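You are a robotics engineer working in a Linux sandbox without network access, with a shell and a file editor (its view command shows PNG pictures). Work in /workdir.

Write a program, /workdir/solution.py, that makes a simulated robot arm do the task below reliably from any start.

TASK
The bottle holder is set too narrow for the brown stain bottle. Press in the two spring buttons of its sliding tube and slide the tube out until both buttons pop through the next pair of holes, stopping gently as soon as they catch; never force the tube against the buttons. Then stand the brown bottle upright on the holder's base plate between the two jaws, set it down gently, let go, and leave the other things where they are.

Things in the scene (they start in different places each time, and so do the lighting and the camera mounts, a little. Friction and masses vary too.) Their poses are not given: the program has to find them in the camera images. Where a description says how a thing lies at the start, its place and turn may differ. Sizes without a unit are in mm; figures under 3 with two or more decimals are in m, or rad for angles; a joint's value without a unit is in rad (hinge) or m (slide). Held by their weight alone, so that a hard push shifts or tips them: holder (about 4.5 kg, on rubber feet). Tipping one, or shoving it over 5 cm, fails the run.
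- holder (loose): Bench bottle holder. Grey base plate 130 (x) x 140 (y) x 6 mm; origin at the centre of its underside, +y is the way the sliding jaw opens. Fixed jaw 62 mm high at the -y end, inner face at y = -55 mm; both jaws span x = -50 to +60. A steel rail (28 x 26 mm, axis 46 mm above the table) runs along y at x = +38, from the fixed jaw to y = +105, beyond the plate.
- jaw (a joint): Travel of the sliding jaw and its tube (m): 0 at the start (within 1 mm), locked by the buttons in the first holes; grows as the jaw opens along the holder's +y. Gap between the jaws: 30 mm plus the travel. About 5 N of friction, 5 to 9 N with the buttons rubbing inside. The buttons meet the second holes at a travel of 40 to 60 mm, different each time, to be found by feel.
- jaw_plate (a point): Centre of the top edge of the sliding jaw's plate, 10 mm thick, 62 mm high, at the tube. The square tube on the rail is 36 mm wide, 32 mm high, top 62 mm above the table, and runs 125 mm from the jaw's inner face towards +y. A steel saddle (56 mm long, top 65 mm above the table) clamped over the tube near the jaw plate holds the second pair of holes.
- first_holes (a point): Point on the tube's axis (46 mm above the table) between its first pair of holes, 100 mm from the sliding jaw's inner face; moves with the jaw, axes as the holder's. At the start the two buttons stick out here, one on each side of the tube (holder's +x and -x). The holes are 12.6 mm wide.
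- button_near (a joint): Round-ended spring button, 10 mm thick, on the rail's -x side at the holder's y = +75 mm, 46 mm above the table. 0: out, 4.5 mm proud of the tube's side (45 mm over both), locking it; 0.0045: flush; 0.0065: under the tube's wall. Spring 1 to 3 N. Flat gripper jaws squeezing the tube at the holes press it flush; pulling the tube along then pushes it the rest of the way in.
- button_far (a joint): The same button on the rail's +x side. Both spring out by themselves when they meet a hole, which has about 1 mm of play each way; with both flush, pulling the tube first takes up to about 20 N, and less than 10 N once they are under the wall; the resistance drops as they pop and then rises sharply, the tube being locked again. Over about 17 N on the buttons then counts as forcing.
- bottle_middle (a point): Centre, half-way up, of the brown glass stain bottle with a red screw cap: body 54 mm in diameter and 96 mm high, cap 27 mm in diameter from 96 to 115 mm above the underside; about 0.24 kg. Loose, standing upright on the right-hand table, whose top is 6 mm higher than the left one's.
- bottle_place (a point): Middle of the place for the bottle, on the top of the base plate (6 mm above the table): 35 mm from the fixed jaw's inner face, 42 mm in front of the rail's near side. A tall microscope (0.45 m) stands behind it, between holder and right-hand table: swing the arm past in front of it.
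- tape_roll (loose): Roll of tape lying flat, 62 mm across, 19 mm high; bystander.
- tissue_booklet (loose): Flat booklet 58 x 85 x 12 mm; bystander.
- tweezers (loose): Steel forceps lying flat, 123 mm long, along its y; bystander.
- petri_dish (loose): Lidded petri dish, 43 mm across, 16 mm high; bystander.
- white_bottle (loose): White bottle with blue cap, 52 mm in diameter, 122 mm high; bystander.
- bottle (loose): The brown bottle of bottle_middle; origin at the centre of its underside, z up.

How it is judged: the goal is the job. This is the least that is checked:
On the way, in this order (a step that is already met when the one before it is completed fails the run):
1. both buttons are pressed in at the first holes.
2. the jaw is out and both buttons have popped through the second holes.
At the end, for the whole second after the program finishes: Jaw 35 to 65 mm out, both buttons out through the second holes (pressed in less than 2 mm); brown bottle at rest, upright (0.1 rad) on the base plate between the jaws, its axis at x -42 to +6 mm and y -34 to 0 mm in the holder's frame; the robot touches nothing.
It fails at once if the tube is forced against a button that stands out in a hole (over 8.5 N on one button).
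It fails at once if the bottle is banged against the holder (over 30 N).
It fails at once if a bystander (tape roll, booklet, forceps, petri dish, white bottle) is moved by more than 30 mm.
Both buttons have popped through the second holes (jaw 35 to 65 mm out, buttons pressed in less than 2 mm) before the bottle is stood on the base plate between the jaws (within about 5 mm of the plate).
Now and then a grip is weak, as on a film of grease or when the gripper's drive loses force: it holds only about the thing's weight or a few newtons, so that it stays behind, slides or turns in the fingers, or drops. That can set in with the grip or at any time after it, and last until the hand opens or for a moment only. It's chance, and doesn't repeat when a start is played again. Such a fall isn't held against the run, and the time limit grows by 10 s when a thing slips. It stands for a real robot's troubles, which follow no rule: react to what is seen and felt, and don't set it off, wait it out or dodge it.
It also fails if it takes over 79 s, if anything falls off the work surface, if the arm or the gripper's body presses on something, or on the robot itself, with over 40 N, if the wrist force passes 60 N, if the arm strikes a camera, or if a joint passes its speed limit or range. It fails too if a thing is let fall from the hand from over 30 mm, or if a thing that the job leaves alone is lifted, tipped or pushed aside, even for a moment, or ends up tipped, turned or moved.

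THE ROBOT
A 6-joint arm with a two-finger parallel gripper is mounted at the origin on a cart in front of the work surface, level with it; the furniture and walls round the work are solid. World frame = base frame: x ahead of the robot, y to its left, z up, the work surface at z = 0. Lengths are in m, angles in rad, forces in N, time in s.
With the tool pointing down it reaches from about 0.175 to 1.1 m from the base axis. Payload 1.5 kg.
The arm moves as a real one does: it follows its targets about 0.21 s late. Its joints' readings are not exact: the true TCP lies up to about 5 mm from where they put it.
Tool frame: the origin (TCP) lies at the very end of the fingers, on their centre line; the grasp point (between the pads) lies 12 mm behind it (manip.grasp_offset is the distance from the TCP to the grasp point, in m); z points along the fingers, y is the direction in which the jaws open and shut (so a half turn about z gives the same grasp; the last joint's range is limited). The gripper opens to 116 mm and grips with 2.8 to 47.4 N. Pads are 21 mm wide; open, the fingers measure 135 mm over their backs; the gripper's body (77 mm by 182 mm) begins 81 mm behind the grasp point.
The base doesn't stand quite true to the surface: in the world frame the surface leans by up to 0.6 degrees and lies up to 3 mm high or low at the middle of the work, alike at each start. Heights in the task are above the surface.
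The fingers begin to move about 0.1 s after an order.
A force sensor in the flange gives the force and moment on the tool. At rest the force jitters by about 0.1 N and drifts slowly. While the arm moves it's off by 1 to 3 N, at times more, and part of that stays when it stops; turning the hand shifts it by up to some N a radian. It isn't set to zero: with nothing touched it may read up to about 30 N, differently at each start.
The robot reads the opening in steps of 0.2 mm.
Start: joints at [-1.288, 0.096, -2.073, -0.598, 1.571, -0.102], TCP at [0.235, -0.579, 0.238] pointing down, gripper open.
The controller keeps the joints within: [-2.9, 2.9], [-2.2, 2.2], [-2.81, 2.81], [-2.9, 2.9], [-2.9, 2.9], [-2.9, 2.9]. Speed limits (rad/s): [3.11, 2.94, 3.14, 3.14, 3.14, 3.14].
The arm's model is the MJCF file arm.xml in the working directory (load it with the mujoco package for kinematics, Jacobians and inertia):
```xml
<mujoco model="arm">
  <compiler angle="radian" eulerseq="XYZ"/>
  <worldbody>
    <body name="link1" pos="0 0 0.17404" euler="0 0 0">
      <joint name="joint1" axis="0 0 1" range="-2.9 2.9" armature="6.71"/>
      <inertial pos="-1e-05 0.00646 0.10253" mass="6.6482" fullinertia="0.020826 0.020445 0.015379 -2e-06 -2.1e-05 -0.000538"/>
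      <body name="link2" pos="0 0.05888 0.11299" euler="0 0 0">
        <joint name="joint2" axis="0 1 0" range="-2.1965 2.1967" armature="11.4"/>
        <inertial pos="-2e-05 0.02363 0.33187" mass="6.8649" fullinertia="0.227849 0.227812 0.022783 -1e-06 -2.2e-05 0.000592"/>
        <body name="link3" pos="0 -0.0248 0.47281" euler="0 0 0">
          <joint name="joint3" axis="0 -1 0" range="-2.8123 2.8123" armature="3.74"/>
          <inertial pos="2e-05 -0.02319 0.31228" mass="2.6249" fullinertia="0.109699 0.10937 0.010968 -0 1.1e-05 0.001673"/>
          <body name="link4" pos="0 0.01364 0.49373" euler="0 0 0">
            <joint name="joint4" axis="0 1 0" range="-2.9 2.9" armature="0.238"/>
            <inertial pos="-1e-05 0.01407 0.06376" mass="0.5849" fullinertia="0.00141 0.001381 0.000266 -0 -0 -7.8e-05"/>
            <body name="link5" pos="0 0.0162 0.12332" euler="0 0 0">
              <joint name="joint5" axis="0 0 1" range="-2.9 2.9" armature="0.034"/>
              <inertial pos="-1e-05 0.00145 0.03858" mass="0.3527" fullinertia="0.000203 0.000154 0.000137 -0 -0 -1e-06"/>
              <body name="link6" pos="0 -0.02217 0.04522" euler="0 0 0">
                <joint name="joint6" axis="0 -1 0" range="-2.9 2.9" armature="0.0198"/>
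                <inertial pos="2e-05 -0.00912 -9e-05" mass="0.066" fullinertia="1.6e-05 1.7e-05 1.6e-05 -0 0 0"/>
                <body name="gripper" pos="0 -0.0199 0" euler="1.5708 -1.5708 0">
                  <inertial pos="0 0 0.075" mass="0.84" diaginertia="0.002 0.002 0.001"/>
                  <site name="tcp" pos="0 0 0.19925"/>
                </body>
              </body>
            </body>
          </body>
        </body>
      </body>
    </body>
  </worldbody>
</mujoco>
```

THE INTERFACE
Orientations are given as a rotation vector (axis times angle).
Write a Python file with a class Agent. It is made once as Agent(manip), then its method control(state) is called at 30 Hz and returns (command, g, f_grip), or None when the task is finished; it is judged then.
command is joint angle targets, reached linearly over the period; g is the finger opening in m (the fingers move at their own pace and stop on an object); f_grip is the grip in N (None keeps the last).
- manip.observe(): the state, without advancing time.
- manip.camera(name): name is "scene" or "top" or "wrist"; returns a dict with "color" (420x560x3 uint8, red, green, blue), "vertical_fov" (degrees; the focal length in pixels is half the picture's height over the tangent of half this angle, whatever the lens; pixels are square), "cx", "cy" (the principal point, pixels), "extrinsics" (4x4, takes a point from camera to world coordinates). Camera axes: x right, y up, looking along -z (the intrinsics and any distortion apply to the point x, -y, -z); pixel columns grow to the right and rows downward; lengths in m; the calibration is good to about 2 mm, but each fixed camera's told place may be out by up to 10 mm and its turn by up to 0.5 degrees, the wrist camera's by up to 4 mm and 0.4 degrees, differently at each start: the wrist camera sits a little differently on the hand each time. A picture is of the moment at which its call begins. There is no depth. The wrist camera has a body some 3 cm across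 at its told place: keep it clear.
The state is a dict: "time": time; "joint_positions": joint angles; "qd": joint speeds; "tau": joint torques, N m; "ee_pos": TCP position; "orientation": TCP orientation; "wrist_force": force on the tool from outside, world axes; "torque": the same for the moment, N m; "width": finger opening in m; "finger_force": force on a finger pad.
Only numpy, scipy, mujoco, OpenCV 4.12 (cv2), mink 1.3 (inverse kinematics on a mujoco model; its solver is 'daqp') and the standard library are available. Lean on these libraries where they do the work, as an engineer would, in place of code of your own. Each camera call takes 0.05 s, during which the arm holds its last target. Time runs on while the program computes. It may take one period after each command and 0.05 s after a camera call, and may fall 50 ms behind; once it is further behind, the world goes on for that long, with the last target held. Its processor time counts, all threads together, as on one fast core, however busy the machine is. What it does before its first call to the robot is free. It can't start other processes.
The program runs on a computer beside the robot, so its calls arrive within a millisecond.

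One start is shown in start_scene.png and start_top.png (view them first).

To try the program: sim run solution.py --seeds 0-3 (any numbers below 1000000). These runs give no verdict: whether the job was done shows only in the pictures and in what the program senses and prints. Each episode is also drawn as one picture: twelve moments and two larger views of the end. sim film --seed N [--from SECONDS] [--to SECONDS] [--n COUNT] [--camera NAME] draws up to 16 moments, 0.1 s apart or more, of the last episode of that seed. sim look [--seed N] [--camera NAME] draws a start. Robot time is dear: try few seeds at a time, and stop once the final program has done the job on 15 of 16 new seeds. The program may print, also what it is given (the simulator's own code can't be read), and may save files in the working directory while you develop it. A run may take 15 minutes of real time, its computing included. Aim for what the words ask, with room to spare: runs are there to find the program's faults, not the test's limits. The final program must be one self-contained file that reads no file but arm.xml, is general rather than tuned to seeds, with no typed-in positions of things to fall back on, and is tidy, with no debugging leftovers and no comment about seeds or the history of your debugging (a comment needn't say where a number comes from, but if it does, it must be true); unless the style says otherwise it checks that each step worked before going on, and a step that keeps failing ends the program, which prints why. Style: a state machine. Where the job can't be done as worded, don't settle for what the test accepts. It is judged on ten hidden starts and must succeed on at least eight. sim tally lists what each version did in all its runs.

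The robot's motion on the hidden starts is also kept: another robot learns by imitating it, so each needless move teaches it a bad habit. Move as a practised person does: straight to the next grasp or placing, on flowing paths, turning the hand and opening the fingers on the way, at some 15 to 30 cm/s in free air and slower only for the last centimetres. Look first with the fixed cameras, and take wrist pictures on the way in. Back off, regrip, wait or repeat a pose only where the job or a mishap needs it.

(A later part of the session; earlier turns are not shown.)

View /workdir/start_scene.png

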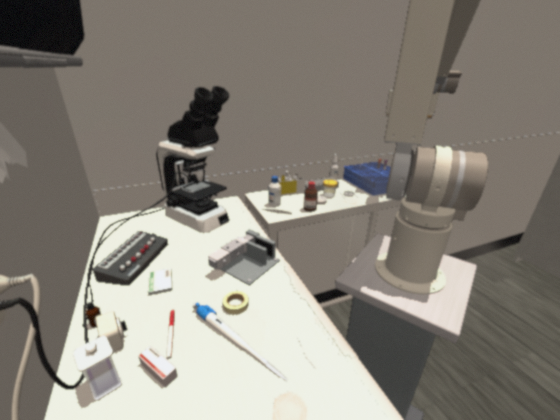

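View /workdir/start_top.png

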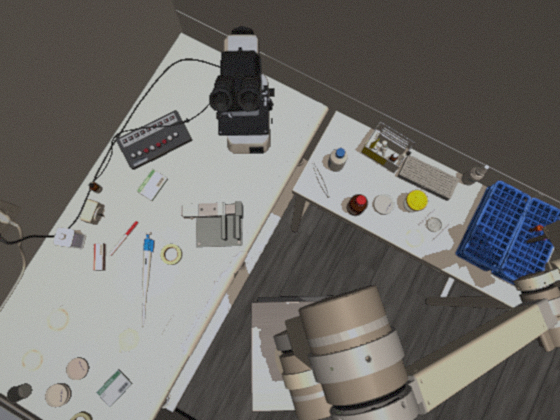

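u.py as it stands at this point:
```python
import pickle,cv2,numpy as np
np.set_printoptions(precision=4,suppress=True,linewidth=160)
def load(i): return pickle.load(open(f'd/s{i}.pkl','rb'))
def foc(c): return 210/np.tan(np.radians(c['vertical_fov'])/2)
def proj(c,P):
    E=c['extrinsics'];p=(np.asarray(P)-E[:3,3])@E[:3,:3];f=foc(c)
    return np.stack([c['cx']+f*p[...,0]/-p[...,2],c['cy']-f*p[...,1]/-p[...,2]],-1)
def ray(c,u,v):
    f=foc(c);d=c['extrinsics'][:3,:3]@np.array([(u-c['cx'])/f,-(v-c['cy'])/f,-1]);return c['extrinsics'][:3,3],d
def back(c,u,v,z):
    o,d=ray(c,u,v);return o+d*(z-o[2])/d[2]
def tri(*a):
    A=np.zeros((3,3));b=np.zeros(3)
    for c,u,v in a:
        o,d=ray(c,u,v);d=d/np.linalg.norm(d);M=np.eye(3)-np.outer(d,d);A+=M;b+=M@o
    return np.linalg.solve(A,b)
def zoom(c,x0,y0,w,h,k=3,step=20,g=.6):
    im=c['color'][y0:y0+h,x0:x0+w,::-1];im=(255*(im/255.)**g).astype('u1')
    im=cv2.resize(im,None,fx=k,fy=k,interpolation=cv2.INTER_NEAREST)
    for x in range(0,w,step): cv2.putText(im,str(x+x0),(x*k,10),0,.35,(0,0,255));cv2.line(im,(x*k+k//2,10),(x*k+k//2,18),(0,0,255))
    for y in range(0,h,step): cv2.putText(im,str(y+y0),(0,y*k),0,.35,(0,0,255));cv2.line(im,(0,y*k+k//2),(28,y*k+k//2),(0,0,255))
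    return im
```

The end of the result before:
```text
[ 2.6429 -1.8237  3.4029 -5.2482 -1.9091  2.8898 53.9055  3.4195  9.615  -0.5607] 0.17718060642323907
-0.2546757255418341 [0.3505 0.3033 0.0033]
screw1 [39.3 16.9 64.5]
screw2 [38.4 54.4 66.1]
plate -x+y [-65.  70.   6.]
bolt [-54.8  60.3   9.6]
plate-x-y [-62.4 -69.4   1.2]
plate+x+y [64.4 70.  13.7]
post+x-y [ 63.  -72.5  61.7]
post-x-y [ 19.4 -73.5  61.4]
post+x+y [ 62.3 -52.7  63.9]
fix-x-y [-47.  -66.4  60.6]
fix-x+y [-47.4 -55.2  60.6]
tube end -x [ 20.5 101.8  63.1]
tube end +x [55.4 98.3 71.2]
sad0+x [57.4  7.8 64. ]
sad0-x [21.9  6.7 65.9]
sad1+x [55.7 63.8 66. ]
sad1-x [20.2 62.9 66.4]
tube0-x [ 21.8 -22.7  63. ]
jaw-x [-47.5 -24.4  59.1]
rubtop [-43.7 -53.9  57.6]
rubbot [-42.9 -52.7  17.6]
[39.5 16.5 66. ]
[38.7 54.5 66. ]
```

```bash
cd /workdir; cat > vis.py <<'E'
import itertools
import cv2
import numpy as np
from scipy.spatial.transform import Rotation

cv2.setNumThreads(1)
MM = 1e-3

# ---------------------------------------------------------------- sizes of things (m)

PLATE_TOP = 6 * MM
FIXED_JAW_Y = -55 * MM
START_GAP = 30 * MM
TUBE_X, TUBE_WIDTH = 38 * MM, 36 * MM
BUTTON_Y, BUTTON_Z = 75 * MM, 46 * MM
SCREW_Z, SCREW_RADIUS, SCREW_SPACING = 66 * MM, 4 * MM, 38 * MM
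BOTTLE_TABLE_Z = 6 * MM
BOTTLE_RADIUS, BOTTLE_HEIGHT = 27 * MM, 115 * MM
CAP_RADIUS, CAP_HEIGHT = 13.5 * MM, 19 * MM
WHITE_BOTTLE_HEIGHT = 122 * MM
PAD_HALF_WIDTH, PAD_LENGTH, PAD_THICKNESS = 9.6 * MM, 54 * MM, 3.2 * MM


def transform(position, rotation):
    matrix = np.eye(4)
    matrix[:3, :3], matrix[:3, 3] = rotation, position
    return matrix


def apply(matrix, points):
    return np.asarray(points) @ matrix[:3, :3].T + matrix[:3, 3]


def turn(yaw):
    c, s = np.cos(yaw), np.sin(yaw)
    return np.array([[c, -s, 0], [s, c, 0], [0, 0, 1]])


def frame(pose):
    """Transform of a thing standing at pose = (x, y, z, yaw)."""
    return transform(pose[:3], turn(pose[3]))


# ---------------------------------------------------------------- pictures

class View:
    """A picture with its camera; a wrist picture also knows where the hand was."""

    LOG = np.log(np.arange(256) + 15).astype(np.float32)

    def __init__(self, shot, pose=None, hand=None, opening=None):
        self.color = shot["color"]
        self.focal = len(self.color) / 2 / np.tan(np.radians(shot["vertical_fov"]) / 2)
        self.centre = np.array([shot["cx"], shot["cy"]])
        self.pose = np.array(shot["extrinsics"] if pose is None else pose)
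        self.hand, self.opening = hand, opening
        # On a log scale an edge has the same contrast in light and in shadow.
        self.log = cv2.GaussianBlur(cv2.LUT(self.color, self.LOG), (0, 0), 0.7)

    def project(self, points):
        local = (np.asarray(points) - self.pose[:3, 3]) @ self.pose[:3, :3]
        return self.centre + self.focal * local[..., :2] * [1, -1] / -local[..., 2:]

    def ray(self, pixel):
        return self.pose[:3, :3] @ np.r_[(pixel - self.centre) * [1, -1] / self.focal, -1]

    def at_height(self, pixel, z):
        ray = self.ray(pixel)
        return self.pose[:3, 3] + ray * (z - self.pose[2, 3]) / ray[2]

    def sample(self, pixels, image=None):
        return cv2.remap(self.log if image is None else image, pixels.astype(np.float32), None,
                         cv2.INTER_LINEAR, borderMode=cv2.BORDER_REPLICATE)

    def shows(self, points):
        """Which world points are in the picture and not behind the hand."""
        pixels = self.project(points)
        shown = np.all((pixels > 3) & (pixels < np.array(self.color.shape[1::-1]) - 4), axis=1)
        if self.hand is not None:
            inner = self.opening / 2 / MM - 2
            boxes = np.array([[-14, inner, -95, 14, inner + 16, 2], [-14, -inner - 16, -95, 14, -inner, 2],
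                              [-40, -91, -200, 45, 91, -92]]) * MM
            to_hand = np.linalg.inv(self.hand)
            shown &= ~blocked(apply(to_hand, points), apply(to_hand, self.pose[:3, 3]), boxes)
        return shown


def blocked(points, eye, boxes):
    """Which lines of sight from eye to the points pass through a box (low corner, high corner)."""
    sight = (eye - points)[:, None] + 1e-12
    a, b = (boxes[:, :3] - points[:, None]) / sight, (boxes[:, 3:] - points[:, None]) / sight
    enter, leave = np.minimum(a, b).max(axis=2), np.maximum(a, b).min(axis=2)
    return np.any((leave > np.maximum(enter, 0) + 0.004) & (enter < 1), axis=1)


def along(edges, spacing):
    """Points spread along straight edges, and for each a second point a little further on."""
    points, ahead = [], []
    for a, b in edges:
        length = np.linalg.norm(b - a)
        count = max(2, round(length / spacing))
        spread = a + np.outer((np.arange(count) + 0.5) / count, b - a)
        points.append(spread)
        ahead.append(spread + (b - a) / length * MM)
    return np.vstack(points), np.vstack(ahead)


class EdgeMatch:
    """The picture's edge strength across each point of a model's edges.

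    place(x, points) takes model points to the world for the parameters x.
    """

    def __init__(self, view, points, ahead, place, x, reach):
        pixels = view.project(place(x, points))
        tangent = view.project(place(x, ahead)) - pixels
        tangent /= np.linalg.norm(tangent, axis=1, keepdims=True)
        normal = tangent[:, ::-1] * [1, -1]
        self.slope = np.stack([np.sum((view.project(place(x + step, points)) - pixels) * normal, axis=1) / 1e-5
                               for step in 1e-5 * np.eye(len(x))], axis=1)
        self.offsets = np.arange(-2 * reach, 2 * reach + 1) / 2
        across = pixels[:, None] + np.arange(-2 * reach - 1, 2 * reach + 2)[:, None] / 2 * normal[:, None]
        profile = sum(view.sample(across + k * tangent[:, None]) for k in (-1.5, 0, 1.5)) / 3
        self.contrast = np.linalg.norm(profile[:, 2:] - profile[:, :-2], axis=2)
        self.strength = self.contrast / (self.contrast + 0.1)

    def search(self, steps):
        """The parameter step that lays the model on the most edge, and its score."""
        index = np.rint(2 * (steps @ self.slope.T - self.offsets[0])).astype(int)
        scores = self.strength[np.arange(len(self.slope)), index.clip(0, len(self.offsets) - 1)].mean(axis=1)
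        return steps[scores.argmax()], scores.max()

    def solve(self, pull, spread):
        """Robust least-squares step to the nearest edges, with a prior of mean pull and given spread.

        Also returns the share of the points that then lie on an edge.
        """
        c = self.contrast
        peaks = (c[:, 1:-1] >= c[:, :-2]) & (c[:, 1:-1] > c[:, 2:])
        merit = peaks * self.strength[:, 1:-1] * np.exp(-(self.offsets[1:-1] / self.offsets[-1]) ** 2)
        rows, best = np.arange(len(c)), merit.argmax(axis=1) + 1
        left, middle, right = c[rows, best - 1], c[rows, best], c[rows, best + 1]
        offset = self.offsets[best] + (0.25 * (right - left) / np.maximum(2 * middle - left - right, 1e-6)).clip(-0.5, 0.5)
        trust = (merit.max(axis=1) > 0) * (middle > 0.04) * self.strength[rows, best]
        step = np.zeros(len(spread))
        for scale in (2.0, 1.2, 0.8, 0.6):
            weight = trust / (1 + ((offset - self.slope @ step) / scale) ** 2) ** 2
            step = np.linalg.solve(self.slope.T * weight @ self.slope + np.diag(spread ** -2.0),
                                   self.slope.T * weight @ offset + pull / spread ** 2)
        return step, np.mean((trust > 0) & (np.abs(offset - self.slope @ step) < 1))


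def grid(*axes):
    return np.stack(np.meshgrid(*axes), axis=-1).reshape(-1, len(axes))


# ---------------------------------------------------------------- wrist camera mount

def calibrate_mount(shot, hand, opening):
    """Find the wrist camera's pose on the hand from the outlines of the finger pads."""
    told = np.linalg.inv(hand) @ shot["extrinsics"]
    view = View(shot, told)
    edges = []
    for side in (-1, 1):
        face, back, a = side * opening / 2, side * (opening / 2 + PAD_THICKNESS), PAD_HALF_WIDTH
        edges += [[(a, face, 0), (-a, face, 0)], [(-a, face, 0), (-a, face, -PAD_LENGTH)],
                  [(a, back, 0), (a, back, -PAD_LENGTH)], [(a, back, -PAD_LENGTH), (-a, back, -PAD_LENGTH)]]
    points, ahead = along(np.array(edges), 2 * MM)

    def shift(x):
        return transform(x[:3], Rotation.from_rotvec(x[3:]).as_matrix())

    def place(x, model):
        return apply(told @ shift(x) @ np.linalg.inv(told), model)

    span = np.linspace(-6, 6, 19) * MM
    x, _ = EdgeMatch(view, points, ahead, place, np.zeros(6), 16).search(grid(span, span, span[3:-3:2], 0, 0, 0))
    for reach in (3, 2, 2):
        step, share = EdgeMatch(view, points, ahead, place, x, reach).solve(-x, np.repeat([4 * MM, 0.006], 3))
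        x = x + step
    return told @ np.linalg.inv(shift(x)), share


# ---------------------------------------------------------------- the holder

def holder_model(travel, spacing):
    """Edge points of the holder, and the boxes that can hide them, in the holder's frame."""
    jaw = -25 + travel / MM
    boxes = [[-65, -70, 0, 65, 70, 6], [-50, -67, 6, 60, -55, 62], [17, -74, 6, 62, -53, 65],
             [-50, jaw, 8, 60, jaw + 10, 62], [20, jaw, 30, 56, jaw + 125, 62], [24, -55, 33, 52, 105, 59]]
    edges = [[(-65, -70, 6), (-65, 70, 6)], [(-65, 70, 6), (65, 70, 6)], [(65, -70, 6), (65, 70, 6)],
             [(-65, -70, 6), (65, -70, 6)],
             [(-48, -67, 61), (17, -67, 61)], [(-44, -55, 59), (17, -55, 59)], [(-50, -66, 60), (-50, -56, 60)],
             [(19, -74, 64), (60, -74, 64)], [(62, -73, 64), (62, -55, 64)],
             [(-44, jaw, 59), (18, jaw, 59)], [(-48, jaw + 10, 61), (18, jaw + 10, 61)],
             [(20, jaw + 10, 62), (20, jaw + 125, 62)], [(56, jaw + 10, 62), (56, jaw + 125, 62)],
             [(20, jaw + 125, 62), (56, jaw + 125, 62)],
             [(24, -53, 59), (24, jaw, 59)], [(52, -53, 59), (52, jaw, 59)]]
    return *along(np.array(edges) * MM, spacing), np.array(boxes) * MM


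def visible_edges(view, pose, model):
    points, ahead, boxes = model
    eye = apply(np.linalg.inv(frame(pose)), view.pose[:3, 3])
    seen = ~blocked(points, eye, boxes) & view.shows(apply(frame(pose), points))
    return points[seen], ahead[seen]


def fit_holder(view, pose, travel, doubt, doubt_yaw, doubt_z):
    """Fit the holder's edges near pose. Returns the pose and the share of edge points found."""
    model = holder_model(travel, 5 * MM)
    pixel = np.linalg.norm(view.pose[:3, 3] - pose[:3]) / view.focal

    def match(x, reach):
        return EdgeMatch(view, *visible_edges(view, x, model), lambda y, p: apply(frame(y), p), x, reach)

    if len(visible_edges(view, pose, model)[0]) < 40:
        return pose, 0.0
    span = np.linspace(-doubt, doubt, 2 * int(doubt / max(1.5 * pixel, doubt / 14)) + 3)
    x = pose + match(pose, int(1.7 * doubt / pixel) + 6).search(grid(span, span, 0, np.linspace(-1, 1, 5) * doubt_yaw))[0]
    for reach in (4, 3, 2):
        step, share = match(x, reach).solve(pose - x, np.array([0.05, 0.05, doubt_z, 0.2]))
        x = x + step
    return x, share


def edge_field(image):
    """Edge strength and direction as a double-angle vector, blind to which side is the brighter."""
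    gx, gy = (cv2.Sobel(image, cv2.CV_32F, *order, scale=1 / 8) for order in ((1, 0), (0, 1)))
    xx, yy, xy = (gx * gx).sum(axis=2), (gy * gy).sum(axis=2), (gx * gy).sum(axis=2)
    return np.dstack([xx - yy, 2 * xy]) / (xx + yy + 0.05 ** 2)[..., None]


def find_holder(view):
    """Search the left half of the workspace for the holder in the top picture."""
    cell, half, height = 4 * MM, 32, 30 * MM
    xs, ys = np.arange(0.05, 0.8, cell), np.arange(-0.1, 0.75, cell)
    plane = grid(xs, ys, height).reshape(len(ys), len(xs), 3)
    field = edge_field(view.sample(view.project(plane)))
    model, middle = holder_model(0, 2 * MM), np.array([xs.mean(), ys.mean(), 0])
    candidates = []
    for yaw in np.radians(np.arange(-48, 49, 4)):
        pose = np.r_[middle, yaw]
        eye = view.pose[:3, 3]
        points, ahead = (apply(frame(pose), p) for p in visible_edges(view, pose, model))
        flat = eye + (points - eye) * (height - eye[2]) / (points[:, 2:] - eye[2])
        column, row = (np.rint((flat - middle)[:, :2] / cell).astype(int) + half).T
        angle = 2 * np.arctan2(*(ahead - points).T[1::-1])
        template = np.zeros((2 * half + 1, 2 * half + 1, 2), np.float32)
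        np.add.at(template, (row, column), -np.c_[np.cos(angle), np.sin(angle)] / len(angle))
        _, score, _, (i, j) = cv2.minMaxLoc(cv2.matchTemplate(field, template, cv2.TM_CCORR))
        candidates.append((score, xs[i + half], ys[j + half], yaw))
    score, x, y, yaw = max(candidates)
    pose, share = fit_holder(view, np.array([x, y, 0, yaw]), 0, 4 * MM, 0.03, 0.1 * MM)
    return pose, score, share, sorted(candidates)[::-1]


def find_saddle(view, pose, expected, doubt):
    """Holder-frame y of the saddle's middle, from its two dark screws; None if they aren't seen."""
    cell = 0.5 * MM
    gap = round(SCREW_SPACING / cell)
    ys = expected + np.arange(-1, 1, cell / (doubt + 0.027)) * (doubt + 0.027)
    xs = TUBE_X + np.arange(-18, 19) * cell
    strip = apply(frame(pose), grid(xs, ys, SCREW_Z)).reshape(len(ys), len(xs), 3)
    image = view.sample(view.project(strip)).mean(axis=2)
    radius = np.hypot(*np.mgrid[-13:14, -13:14]) * cell
    template = np.clip((radius - SCREW_RADIUS) / MM, -0.5, 0.5).astype(np.float32)
    match = cv2.matchTemplate(image, template, cv2.TM_CCOEFF_NORMED)
    pair = (match[:-gap] + match[gap:]) / 2
    _, score, _, (i, j) = cv2.minMaxLoc(pair)
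    if score < 0.45 or not 0 < j < len(pair) - 1:
        return None
    a, b, c = pair[j - 1:j + 2, i]
    return ys[j + 13] + SCREW_SPACING / 2 + cell * (c - a) / (2 * (2 * b - a - c)), score, xs[i+13]
E
cat > t1.py <<'E'
from u import *
import vis,time
from vis import *
def Tof(st): return transform(st['ee_pos'],Rotation.from_rotvec(st['orientation']).as_matrix())
def draw(view,pose,travel,k=3,half=110):
    P,_=visible_edges(view,pose,holder_model(travel,.004));uv=view.project(apply(frame(pose),P));c=view.project(apply(frame(pose),[0,.02,.03])).astype(int)
    im=cv2.copyMakeBorder(view.color[:,:,::-1],200,200,200,200,0)[c[1]+200-half:c[1]+200+half,c[0]+200-half:c[0]+200+half]
    im=cv2.resize((255*(im/255.)**.7).astype('u1'),None,fx=k,fy=k,interpolation=cv2.INTER_CUBIC)
    for q in uv: cv2.circle(im,tuple(((q-c+half+.5)*k).astype(int)),1,(0,0,255),-1)
    return im
if __name__=='__main__':
  ims=[];X=[]
  for i in range(12):
    d=load(i);t=time.time();M,sh=calibrate_mount(d['wrist'],Tof(d['st']),d['st']['width']);t1=time.time()
    told=np.linalg.inv(Tof(d['st']))@d['wrist']['extrinsics'];X.append(np.r_[M[:3,3]-told[:3,3],Rotation.from_matrix(M[:3,:3]@told[:3,:3].T).as_rotvec()]*1e3)
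    if i==0:M0=M
    v=View(d['top']);pose,sc,share,cs=find_holder(v);t2=time.time()
    other=[c[0] for c in cs if np.hypot(c[1]-pose[0],c[2]-pose[1])>.02]
    print(i,X[-1].round(1),round(sh,2),pose,round(sc,2),round(share,2),np.round(other[:1],2),round(t1-t,3),round(t2-t1,3));ims.append(draw(v,pose,0,5,45))
    if i==0:p0=pose
  print(np.mean(X,0),np.std(X,0))
  cv2.imwrite('d/a.png',np.vstack([np.hstack(ims[r*4:r*4+4]) for r in range(3)]))
  log,p=pickle.load(open('d/ex.pkl','rb'));ims=[]
  for i in(2,3,4,5,6,7,8,10,11):
    c=p[i];H=Tof(c['st']);t=time.time();v=View(c,H@M0,H,c['st']['width']);pose,sh=fit_holder(v,p0,0,.025,.04,.005);t1=time.time()
    print(i,pose,sh,find_saddle(v,pose,.025,.015),t1-t,time.time()-t1);ims.append(draw(v,pose,0,2,150))
  cv2.imwrite('d/b.png',np.vstack([np.hstack(ims[r*3:r*3+3]) for r in range(3)]))
E
OMP_NUM_THREADS=1 python t1.py
```

View /workdir/d/a.png

View /workdir/d/b.png

```text
0 [ 2.7 -1.5  2.5 -3.5  1.1  3.1] 1.0 [ 0.3593  0.3025  0.     -0.263 ] 0.63 0.9 [0.33] 0.014 0.1
1 [ 2.   2.7  2.  -1.2  0.8  2.5] 1.0 [0.4821 0.3568 0.     0.2132] 0.72 0.93 [0.29] 0.011 0.115
2 [ 3.5 -0.4  0.8  1.8 -0.2 -1.3] 1.0 [ 0.4701  0.3065  0.     -0.2193] 0.67 0.84 [0.31] 0.014 0.118
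3 [ 0.4 -0.4  3.1 -2.3  0.8  1.3] 1.0 [0.4574 0.2527 0.     0.0328] 0.6 0.83 [0.28] 0.013 0.111
4 [-0.3  0.  -1.6 -0.8  0.4  3.9] 1.0 [ 0.468   0.3186  0.     -0.2292] 0.54 0.82 [0.28] 0.009 0.089
5 [-2.2 -1.1 -0.1  0.3 -0.4 -1.5] 1.0 [ 0.4607  0.2647 -0.     -0.1207] 0.59 0.84 [0.31] 0.01 0.088
6 [ 0.8 -1.3  4.4 -1.6  0.7  2.2] 1.0 [ 0.3863  0.3075  0.     -0.0745] 0.6 0.76 [0.31] 0.009 0.087
7 [0.6 1.4 2.3 0.6 1.3 3.8] 1.0 [ 0.4627  0.275   0.     -0.1425] 0.62 0.87 [0.29] 0.01 0.087
8 [ 1.6  1.5  2.3  1.8  0.2 -2.1] 1.0 [0.439  0.2907 0.     0.1309] 0.59 0.81 [0.29] 0.01 0.088
9 [ 0.8 -1.4  2.7  1.4 -1.9  1.3] 1.0 [ 0.4803  0.2843  0.     -0.234 ] 0.55 0.8 [0.36] 0.01 0.088
10 [ 2.9  2.3 -0.5 -2.3 -0.2  2.1] 1.0 [ 0.4512  0.2356  0.     -0.1866] 0.67 0.87 [0.28] 0.014 0.097
11 [ 3.6 -0.8 -0.1  2.9  0.7 -0. ] 1.0 [ 0.4037  0.2853 -0.     -0.2455] 0.65 0.83 [0.3] 0.009 0.088
[ 1.3638  0.0831  1.4906 -0.2455  0.2687  1.278 ] [1.6449 1.4299 1.6884 1.9225 0.842  1.9802]
2 [ 0.3526  0.3023  0.0046 -0.2374] 0.918918918918919 (np.float64(0.03346292624564365), 0.9408957958221436, np.float64(0.0375)) 0.009327888488769531 0.0013844966888427734
3 [ 0.3524  0.3032  0.0044 -0.2364] 0.86 (np.float64(0.03283786819211662), 0.9514098167419434, np.float64(0.038)) 0.013056278228759766 0.0006959438323974609
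4 [ 0.3521  0.3031  0.0044 -0.2355] 0.9239130434782609 (np.float64(0.03303673051833164), 0.7563221454620361, np.float64(0.038)) 0.013087034225463867 0.0007123947143554688
5 [ 0.353   0.3065  0.0034 -0.2333] 0.6690140845070423 (np.float64(0.030109737207821938), 0.9674248695373535, np.float64(0.038)) 0.012376785278320312 0.0006806850433349609
6 [ 0.3528  0.3054  0.0028 -0.2325] 0.6159420289855072 (np.float64(0.03132766096945842), 0.9748199582099915, np.float64(0.0385)) 0.012193918228149414 0.0007073879241943359
7 [ 0.3527  0.3053  0.0028 -0.2322] 0.6086956521739131 (np.float64(0.031477878631398094), 0.9786775708198547, np.float64(0.0385)) 0.012469768524169922 0.0006687641143798828
8 [ 0.3531  0.3069  0.0029 -0.2307] 0.6567164179104478 (np.float64(0.02963895072333971), 0.9776163101196289, np.float64(0.0385)) 0.014088869094848633 0.0007119178771972656
10 [ 0.3517  0.3041  0.0037 -0.2326] 0.8653846153846154 (np.float64(0.03294609949499125), 0.8294961452484131, np.float64(0.0385)) 0.011392354965209961 0.0006983280181884766
11 [ 0.3518  0.3035  0.0042 -0.2347] 0.8953488372093024 (np.float64(0.03327365655649908), 0.9518077969551086, np.float64(0.038)) 0.008882522583007812 0.0006763935089111328
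```

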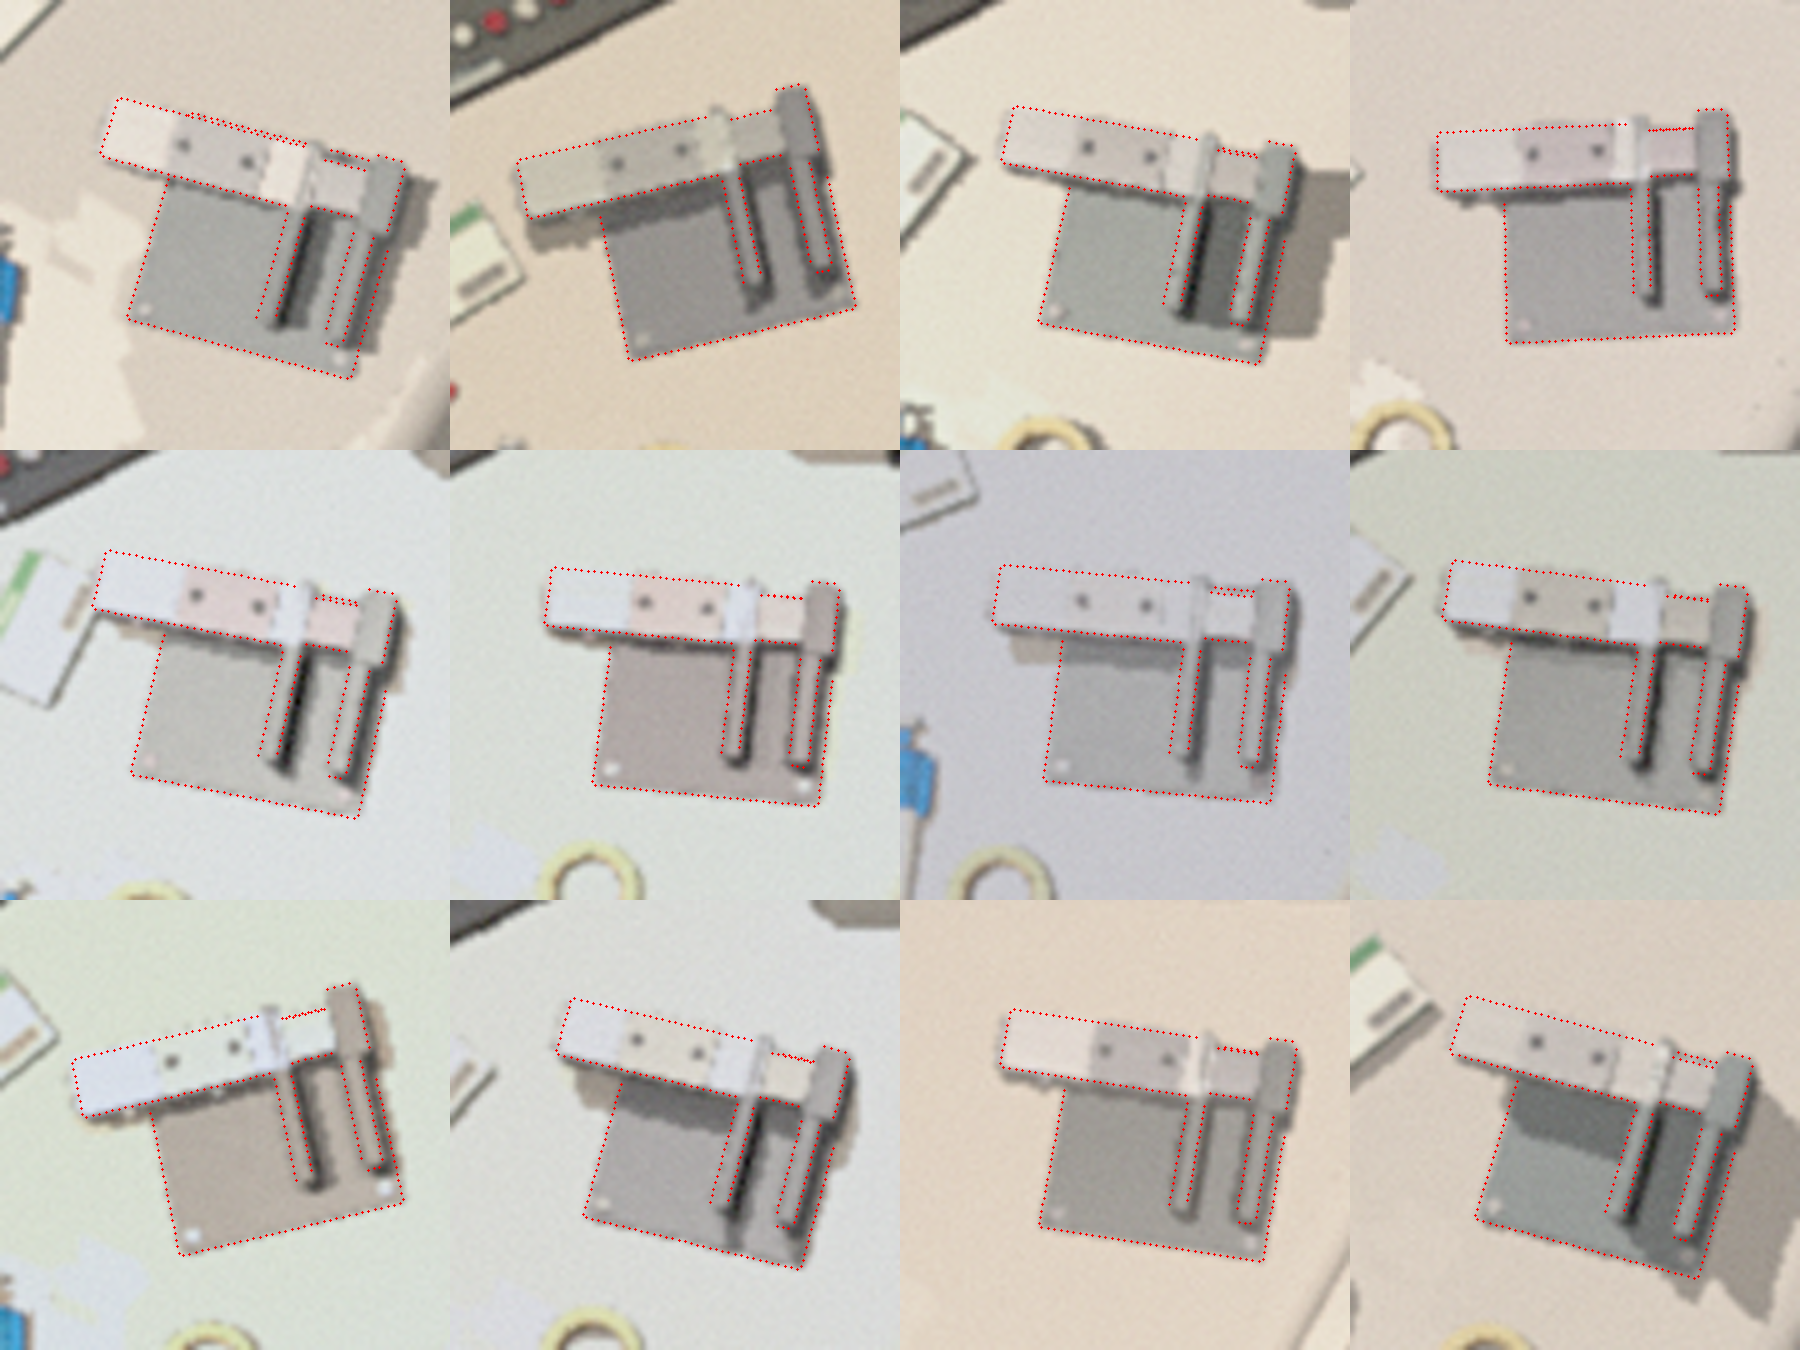

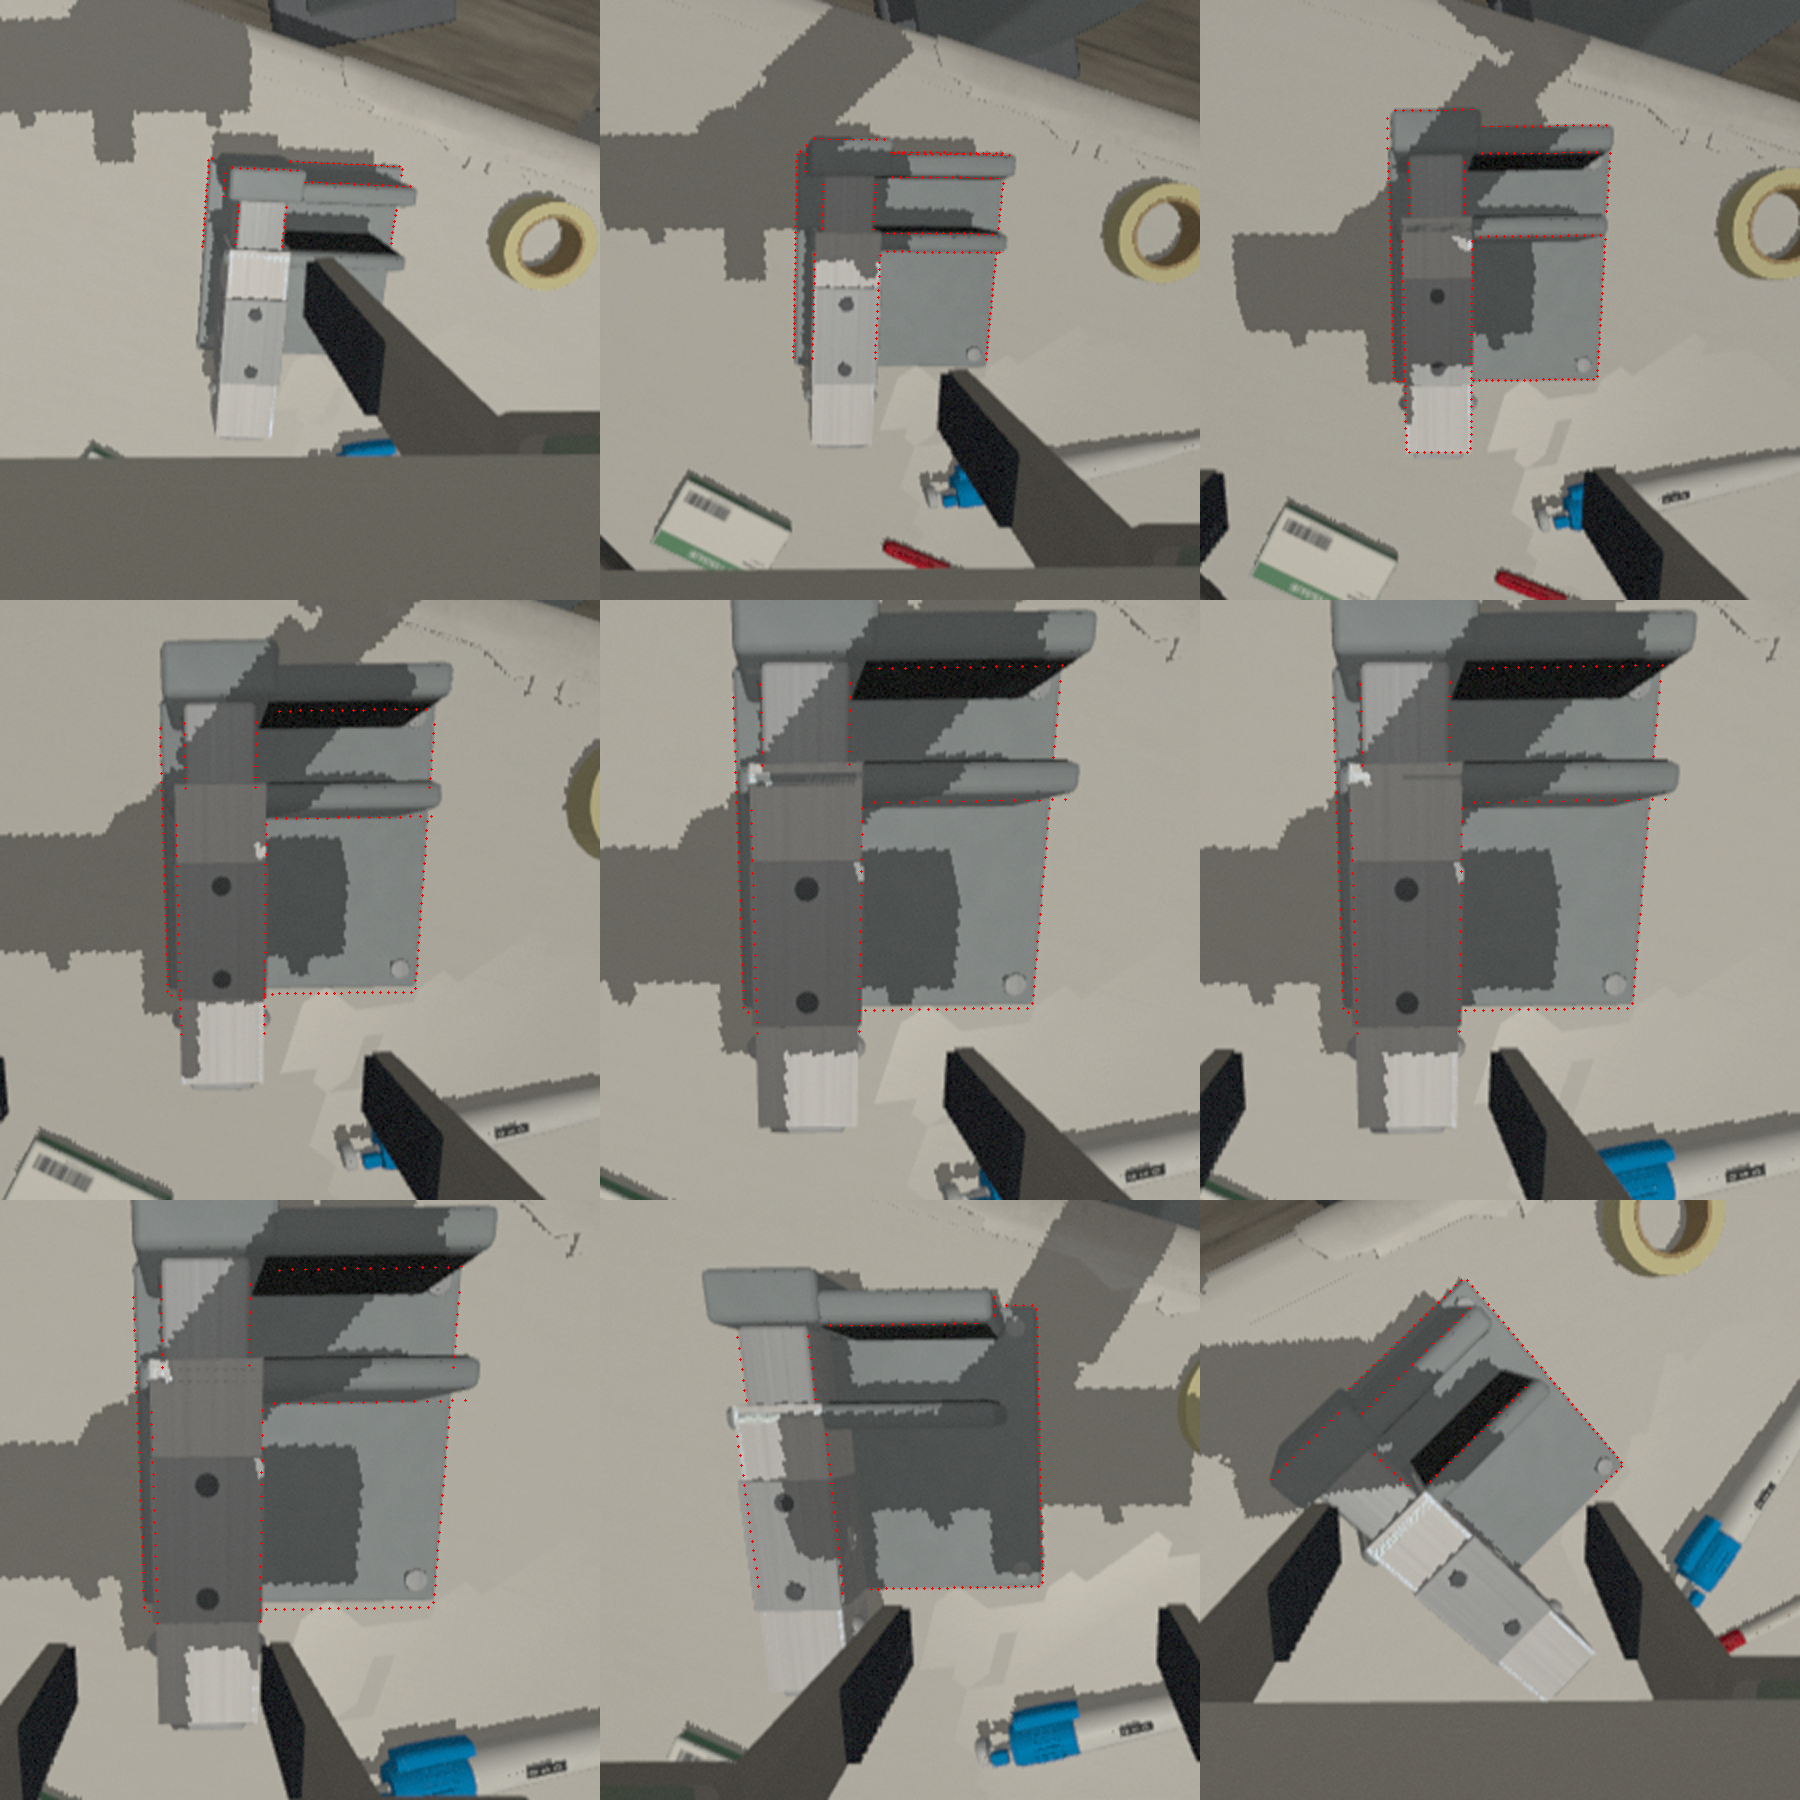

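```bash
cd /workdir; python - <<'E'
s=open('vis.py').read()
s=s.replace("[-40, -91, -200, 45, 91, -92]","[-40, -91, -200, 15, 91, -92]")
s=s.replace("""    return *along(np.array(edges) * MM, spacing), np.array(boxes) * MM""","""    return *along(np.array(edges) * MM, spacing), (np.array(boxes) + [1, 1, 0, -1, -1, -3]) * MM""")
s=s.replace("np.maximum(enter, 0) + 0.004","np.maximum(enter, 0)")
s=s.replace("(-44, -55, 59), (17, -55, 59)","(-44, -55, 58), (17, -55, 58)").replace("(-44, jaw, 59), (18, jaw, 59)","(-44, jaw, 58), (18, jaw, 58)")
open('vis.py','w').write(s)
E
cat > t2.py <<'E'
from t1 import *
d=load(0);M0,_=calibrate_mount(d['wrist'],Tof(d['st']),d['st']['width'])
log,p=pickle.load(open('d/ex.pkl','rb'));ims=[]
pose=np.array([.352,.3033,.004,-.2345])
# rectify onto z=61 with a mm grid
for i in(3,4,7,10):
    c=p[i];H=Tof(c['st']);v=View(c,H@M0,H,c['st']['width']);ps,sh=fit_holder(v,pose,0,.003,.01,.005);print(ps,sh,find_saddle(v,ps,.025,.015))
    xs=np.arange(75,-75,-.25)*MM;ys=np.arange(-85,115,.25)*MM
    im=v.sample(v.project(apply(frame(ps),grid(xs,ys,.061)).reshape(len(ys),len(xs),3)),v.color)[:,:,::-1];im=(255*(im/255.)**.6).astype('u1')
    for x in(-50,20,56,60): cv2.line(im,((75-x)*4,0),((75-x)*4,800),(0,0,255))
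    for y in(-75,-67,-55,-25,-15,75,100): cv2.line(im,(0,(y+85)*4),(600,(y+85)*4),(0,0,255))
    ims.append(im)
cv2.imwrite('d/a.png',np.vstack([np.hstack(ims[:2]),np.hstack(ims[2:])]))
E
OMP_NUM_THREADS=1 python t2.py;OMP_NUM_THREADS=1 python - <<'E'
exec(open('/workdir/t1.py').read().replace("'d/a.png'","'d/c.png'"))
E
```

View /workdir/d/a.png

```text
[ 0.3523  0.3033  0.0043 -0.2338] 0.8634146341463415 (np.float64(0.03270122625573993), 0.9499201774597168, np.float64(0.038))
[ 0.3521  0.3032  0.0046 -0.2353] 0.916256157635468 (np.float64(0.032983472316671286), 0.755344808101654, np.float64(0.038))
[ 0.3524  0.3033  0.004  -0.236 ] 0.7939698492462312 (np.float64(0.03345530282103562), 0.9810430407524109, np.float64(0.038))
[ 0.3517  0.3039  0.0049 -0.2387] 0.8132530120481928 (np.float64(0.03307744898175577), 0.8363758325576782, np.float64(0.0375))
0 [ 2.7 -1.5  2.5 -3.5  1.1  3.1] 1.0 [ 0.3593  0.3025  0.     -0.263 ] 0.62 0.9 [0.33] 0.015 0.089
1 [ 2.   2.7  2.  -1.2  0.8  2.5] 1.0 [0.4821 0.3569 0.     0.2139] 0.72 0.92 [0.29] 0.01 0.087
2 [ 3.5 -0.4  0.8  1.8 -0.2 -1.3] 1.0 [ 0.4701  0.3066  0.     -0.2193] 0.64 0.84 [0.31] 0.01 0.087
3 [ 0.4 -0.4  3.1 -2.3  0.8  1.3] 1.0 [0.4574 0.2527 0.     0.0329] 0.6 0.83 [0.29] 0.009 0.086
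4 [-0.3  0.  -1.6 -0.8  0.4  3.9] 1.0 [ 0.468   0.3186  0.     -0.2289] 0.54 0.83 [0.28] 0.009 0.087
5 [-2.2 -1.1 -0.1  0.3 -0.4 -1.5] 1.0 [ 0.4607  0.2648 -0.     -0.1208] 0.59 0.84 [0.31] 0.01 0.087
6 [ 0.8 -1.3  4.4 -1.6  0.7  2.2] 1.0 [ 0.3863  0.3076  0.     -0.0745] 0.6 0.71 [0.31] 0.01 0.087
7 [0.6 1.4 2.3 0.6 1.3 3.8] 1.0 [ 0.4627  0.275   0.     -0.1427] 0.62 0.86 [0.29] 0.01 0.087
8 [ 1.6  1.5  2.3  1.8  0.2 -2.1] 1.0 [0.4389 0.2907 0.     0.1307] 0.59 0.81 [0.29] 0.009 0.087
9 [ 0.8 -1.4  2.7  1.4 -1.9  1.3] 1.0 [ 0.4803  0.2843  0.     -0.2337] 0.55 0.8 [0.36] 0.01 0.087
10 [ 2.9  2.3 -0.5 -2.3 -0.2  2.1] 1.0 [ 0.4512  0.2356  0.     -0.1866] 0.64 0.87 [0.28] 0.009 0.087
11 [ 3.6 -0.8 -0.1  2.9  0.7 -0. ] 1.0 [ 0.4038  0.2853 -0.     -0.2473] 0.64 0.81 [0.29] 0.009 0.088
[ 1.3638  0.0831  1.4906 -0.2455  0.2687  1.278 ] [1.6449 1.4299 1.6884 1.9225 0.842  1.9802]
2 [ 0.3498  0.2916  0.0049 -0.2314] 0.6573033707865169 None 0.013633012771606445 0.0008320808410644531
3 [ 0.3523  0.3035  0.004  -0.2338] 0.8975609756097561 (np.float64(0.032628372324979754), 0.9512739181518555, np.float64(0.038)) 0.015958309173583984 0.0007092952728271484
4 [ 0.3521  0.3032  0.0045 -0.2356] 0.916256157635468 (np.float64(0.033012972652257194), 0.7559844255447388, np.float64(0.038)) 0.015442371368408203 0.0006861686706542969
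5 [ 0.3523  0.3033  0.0042 -0.2344] 0.83 (np.float64(0.033363749675569015), 0.9709385633468628, np.float64(0.038)) 0.020873069763183594 0.0006933212280273438
6 [ 0.3524  0.3032  0.0039 -0.2358] 0.8040201005025126 (np.float64(0.03347697721300927), 0.980168342590332, np.float64(0.038)) 0.01873779296875 0.0007121562957763672
7 [ 0.3524  0.3033  0.004  -0.2361] 0.7939698492462312 (np.float64(0.03347865474506387), 0.98115074634552, np.float64(0.038)) 0.018667221069335938 0.0007174015045166016
8 [ 0.3524  0.3032  0.004  -0.2365] 0.765625 (np.float64(0.03348165464057809), 0.9824285507202148, np.float64(0.038)) 0.01765275001525879 0.0006978511810302734
10 [ 0.3516  0.3041  0.0041 -0.2316] 0.7650602409638554 (np.float64(0.032787833337904776), 0.8215692043304443, np.float64(0.0385)) 0.017231225967407227 0.0006937980651855469
11 [ 0.3517  0.3037  0.0042 -0.236 ] 0.8390804597701149 (np.float64(0.033269491972983706), 0.9498357772827148, np.float64(0.038)) 0.015666961669921875 0.0007216930389404297
```

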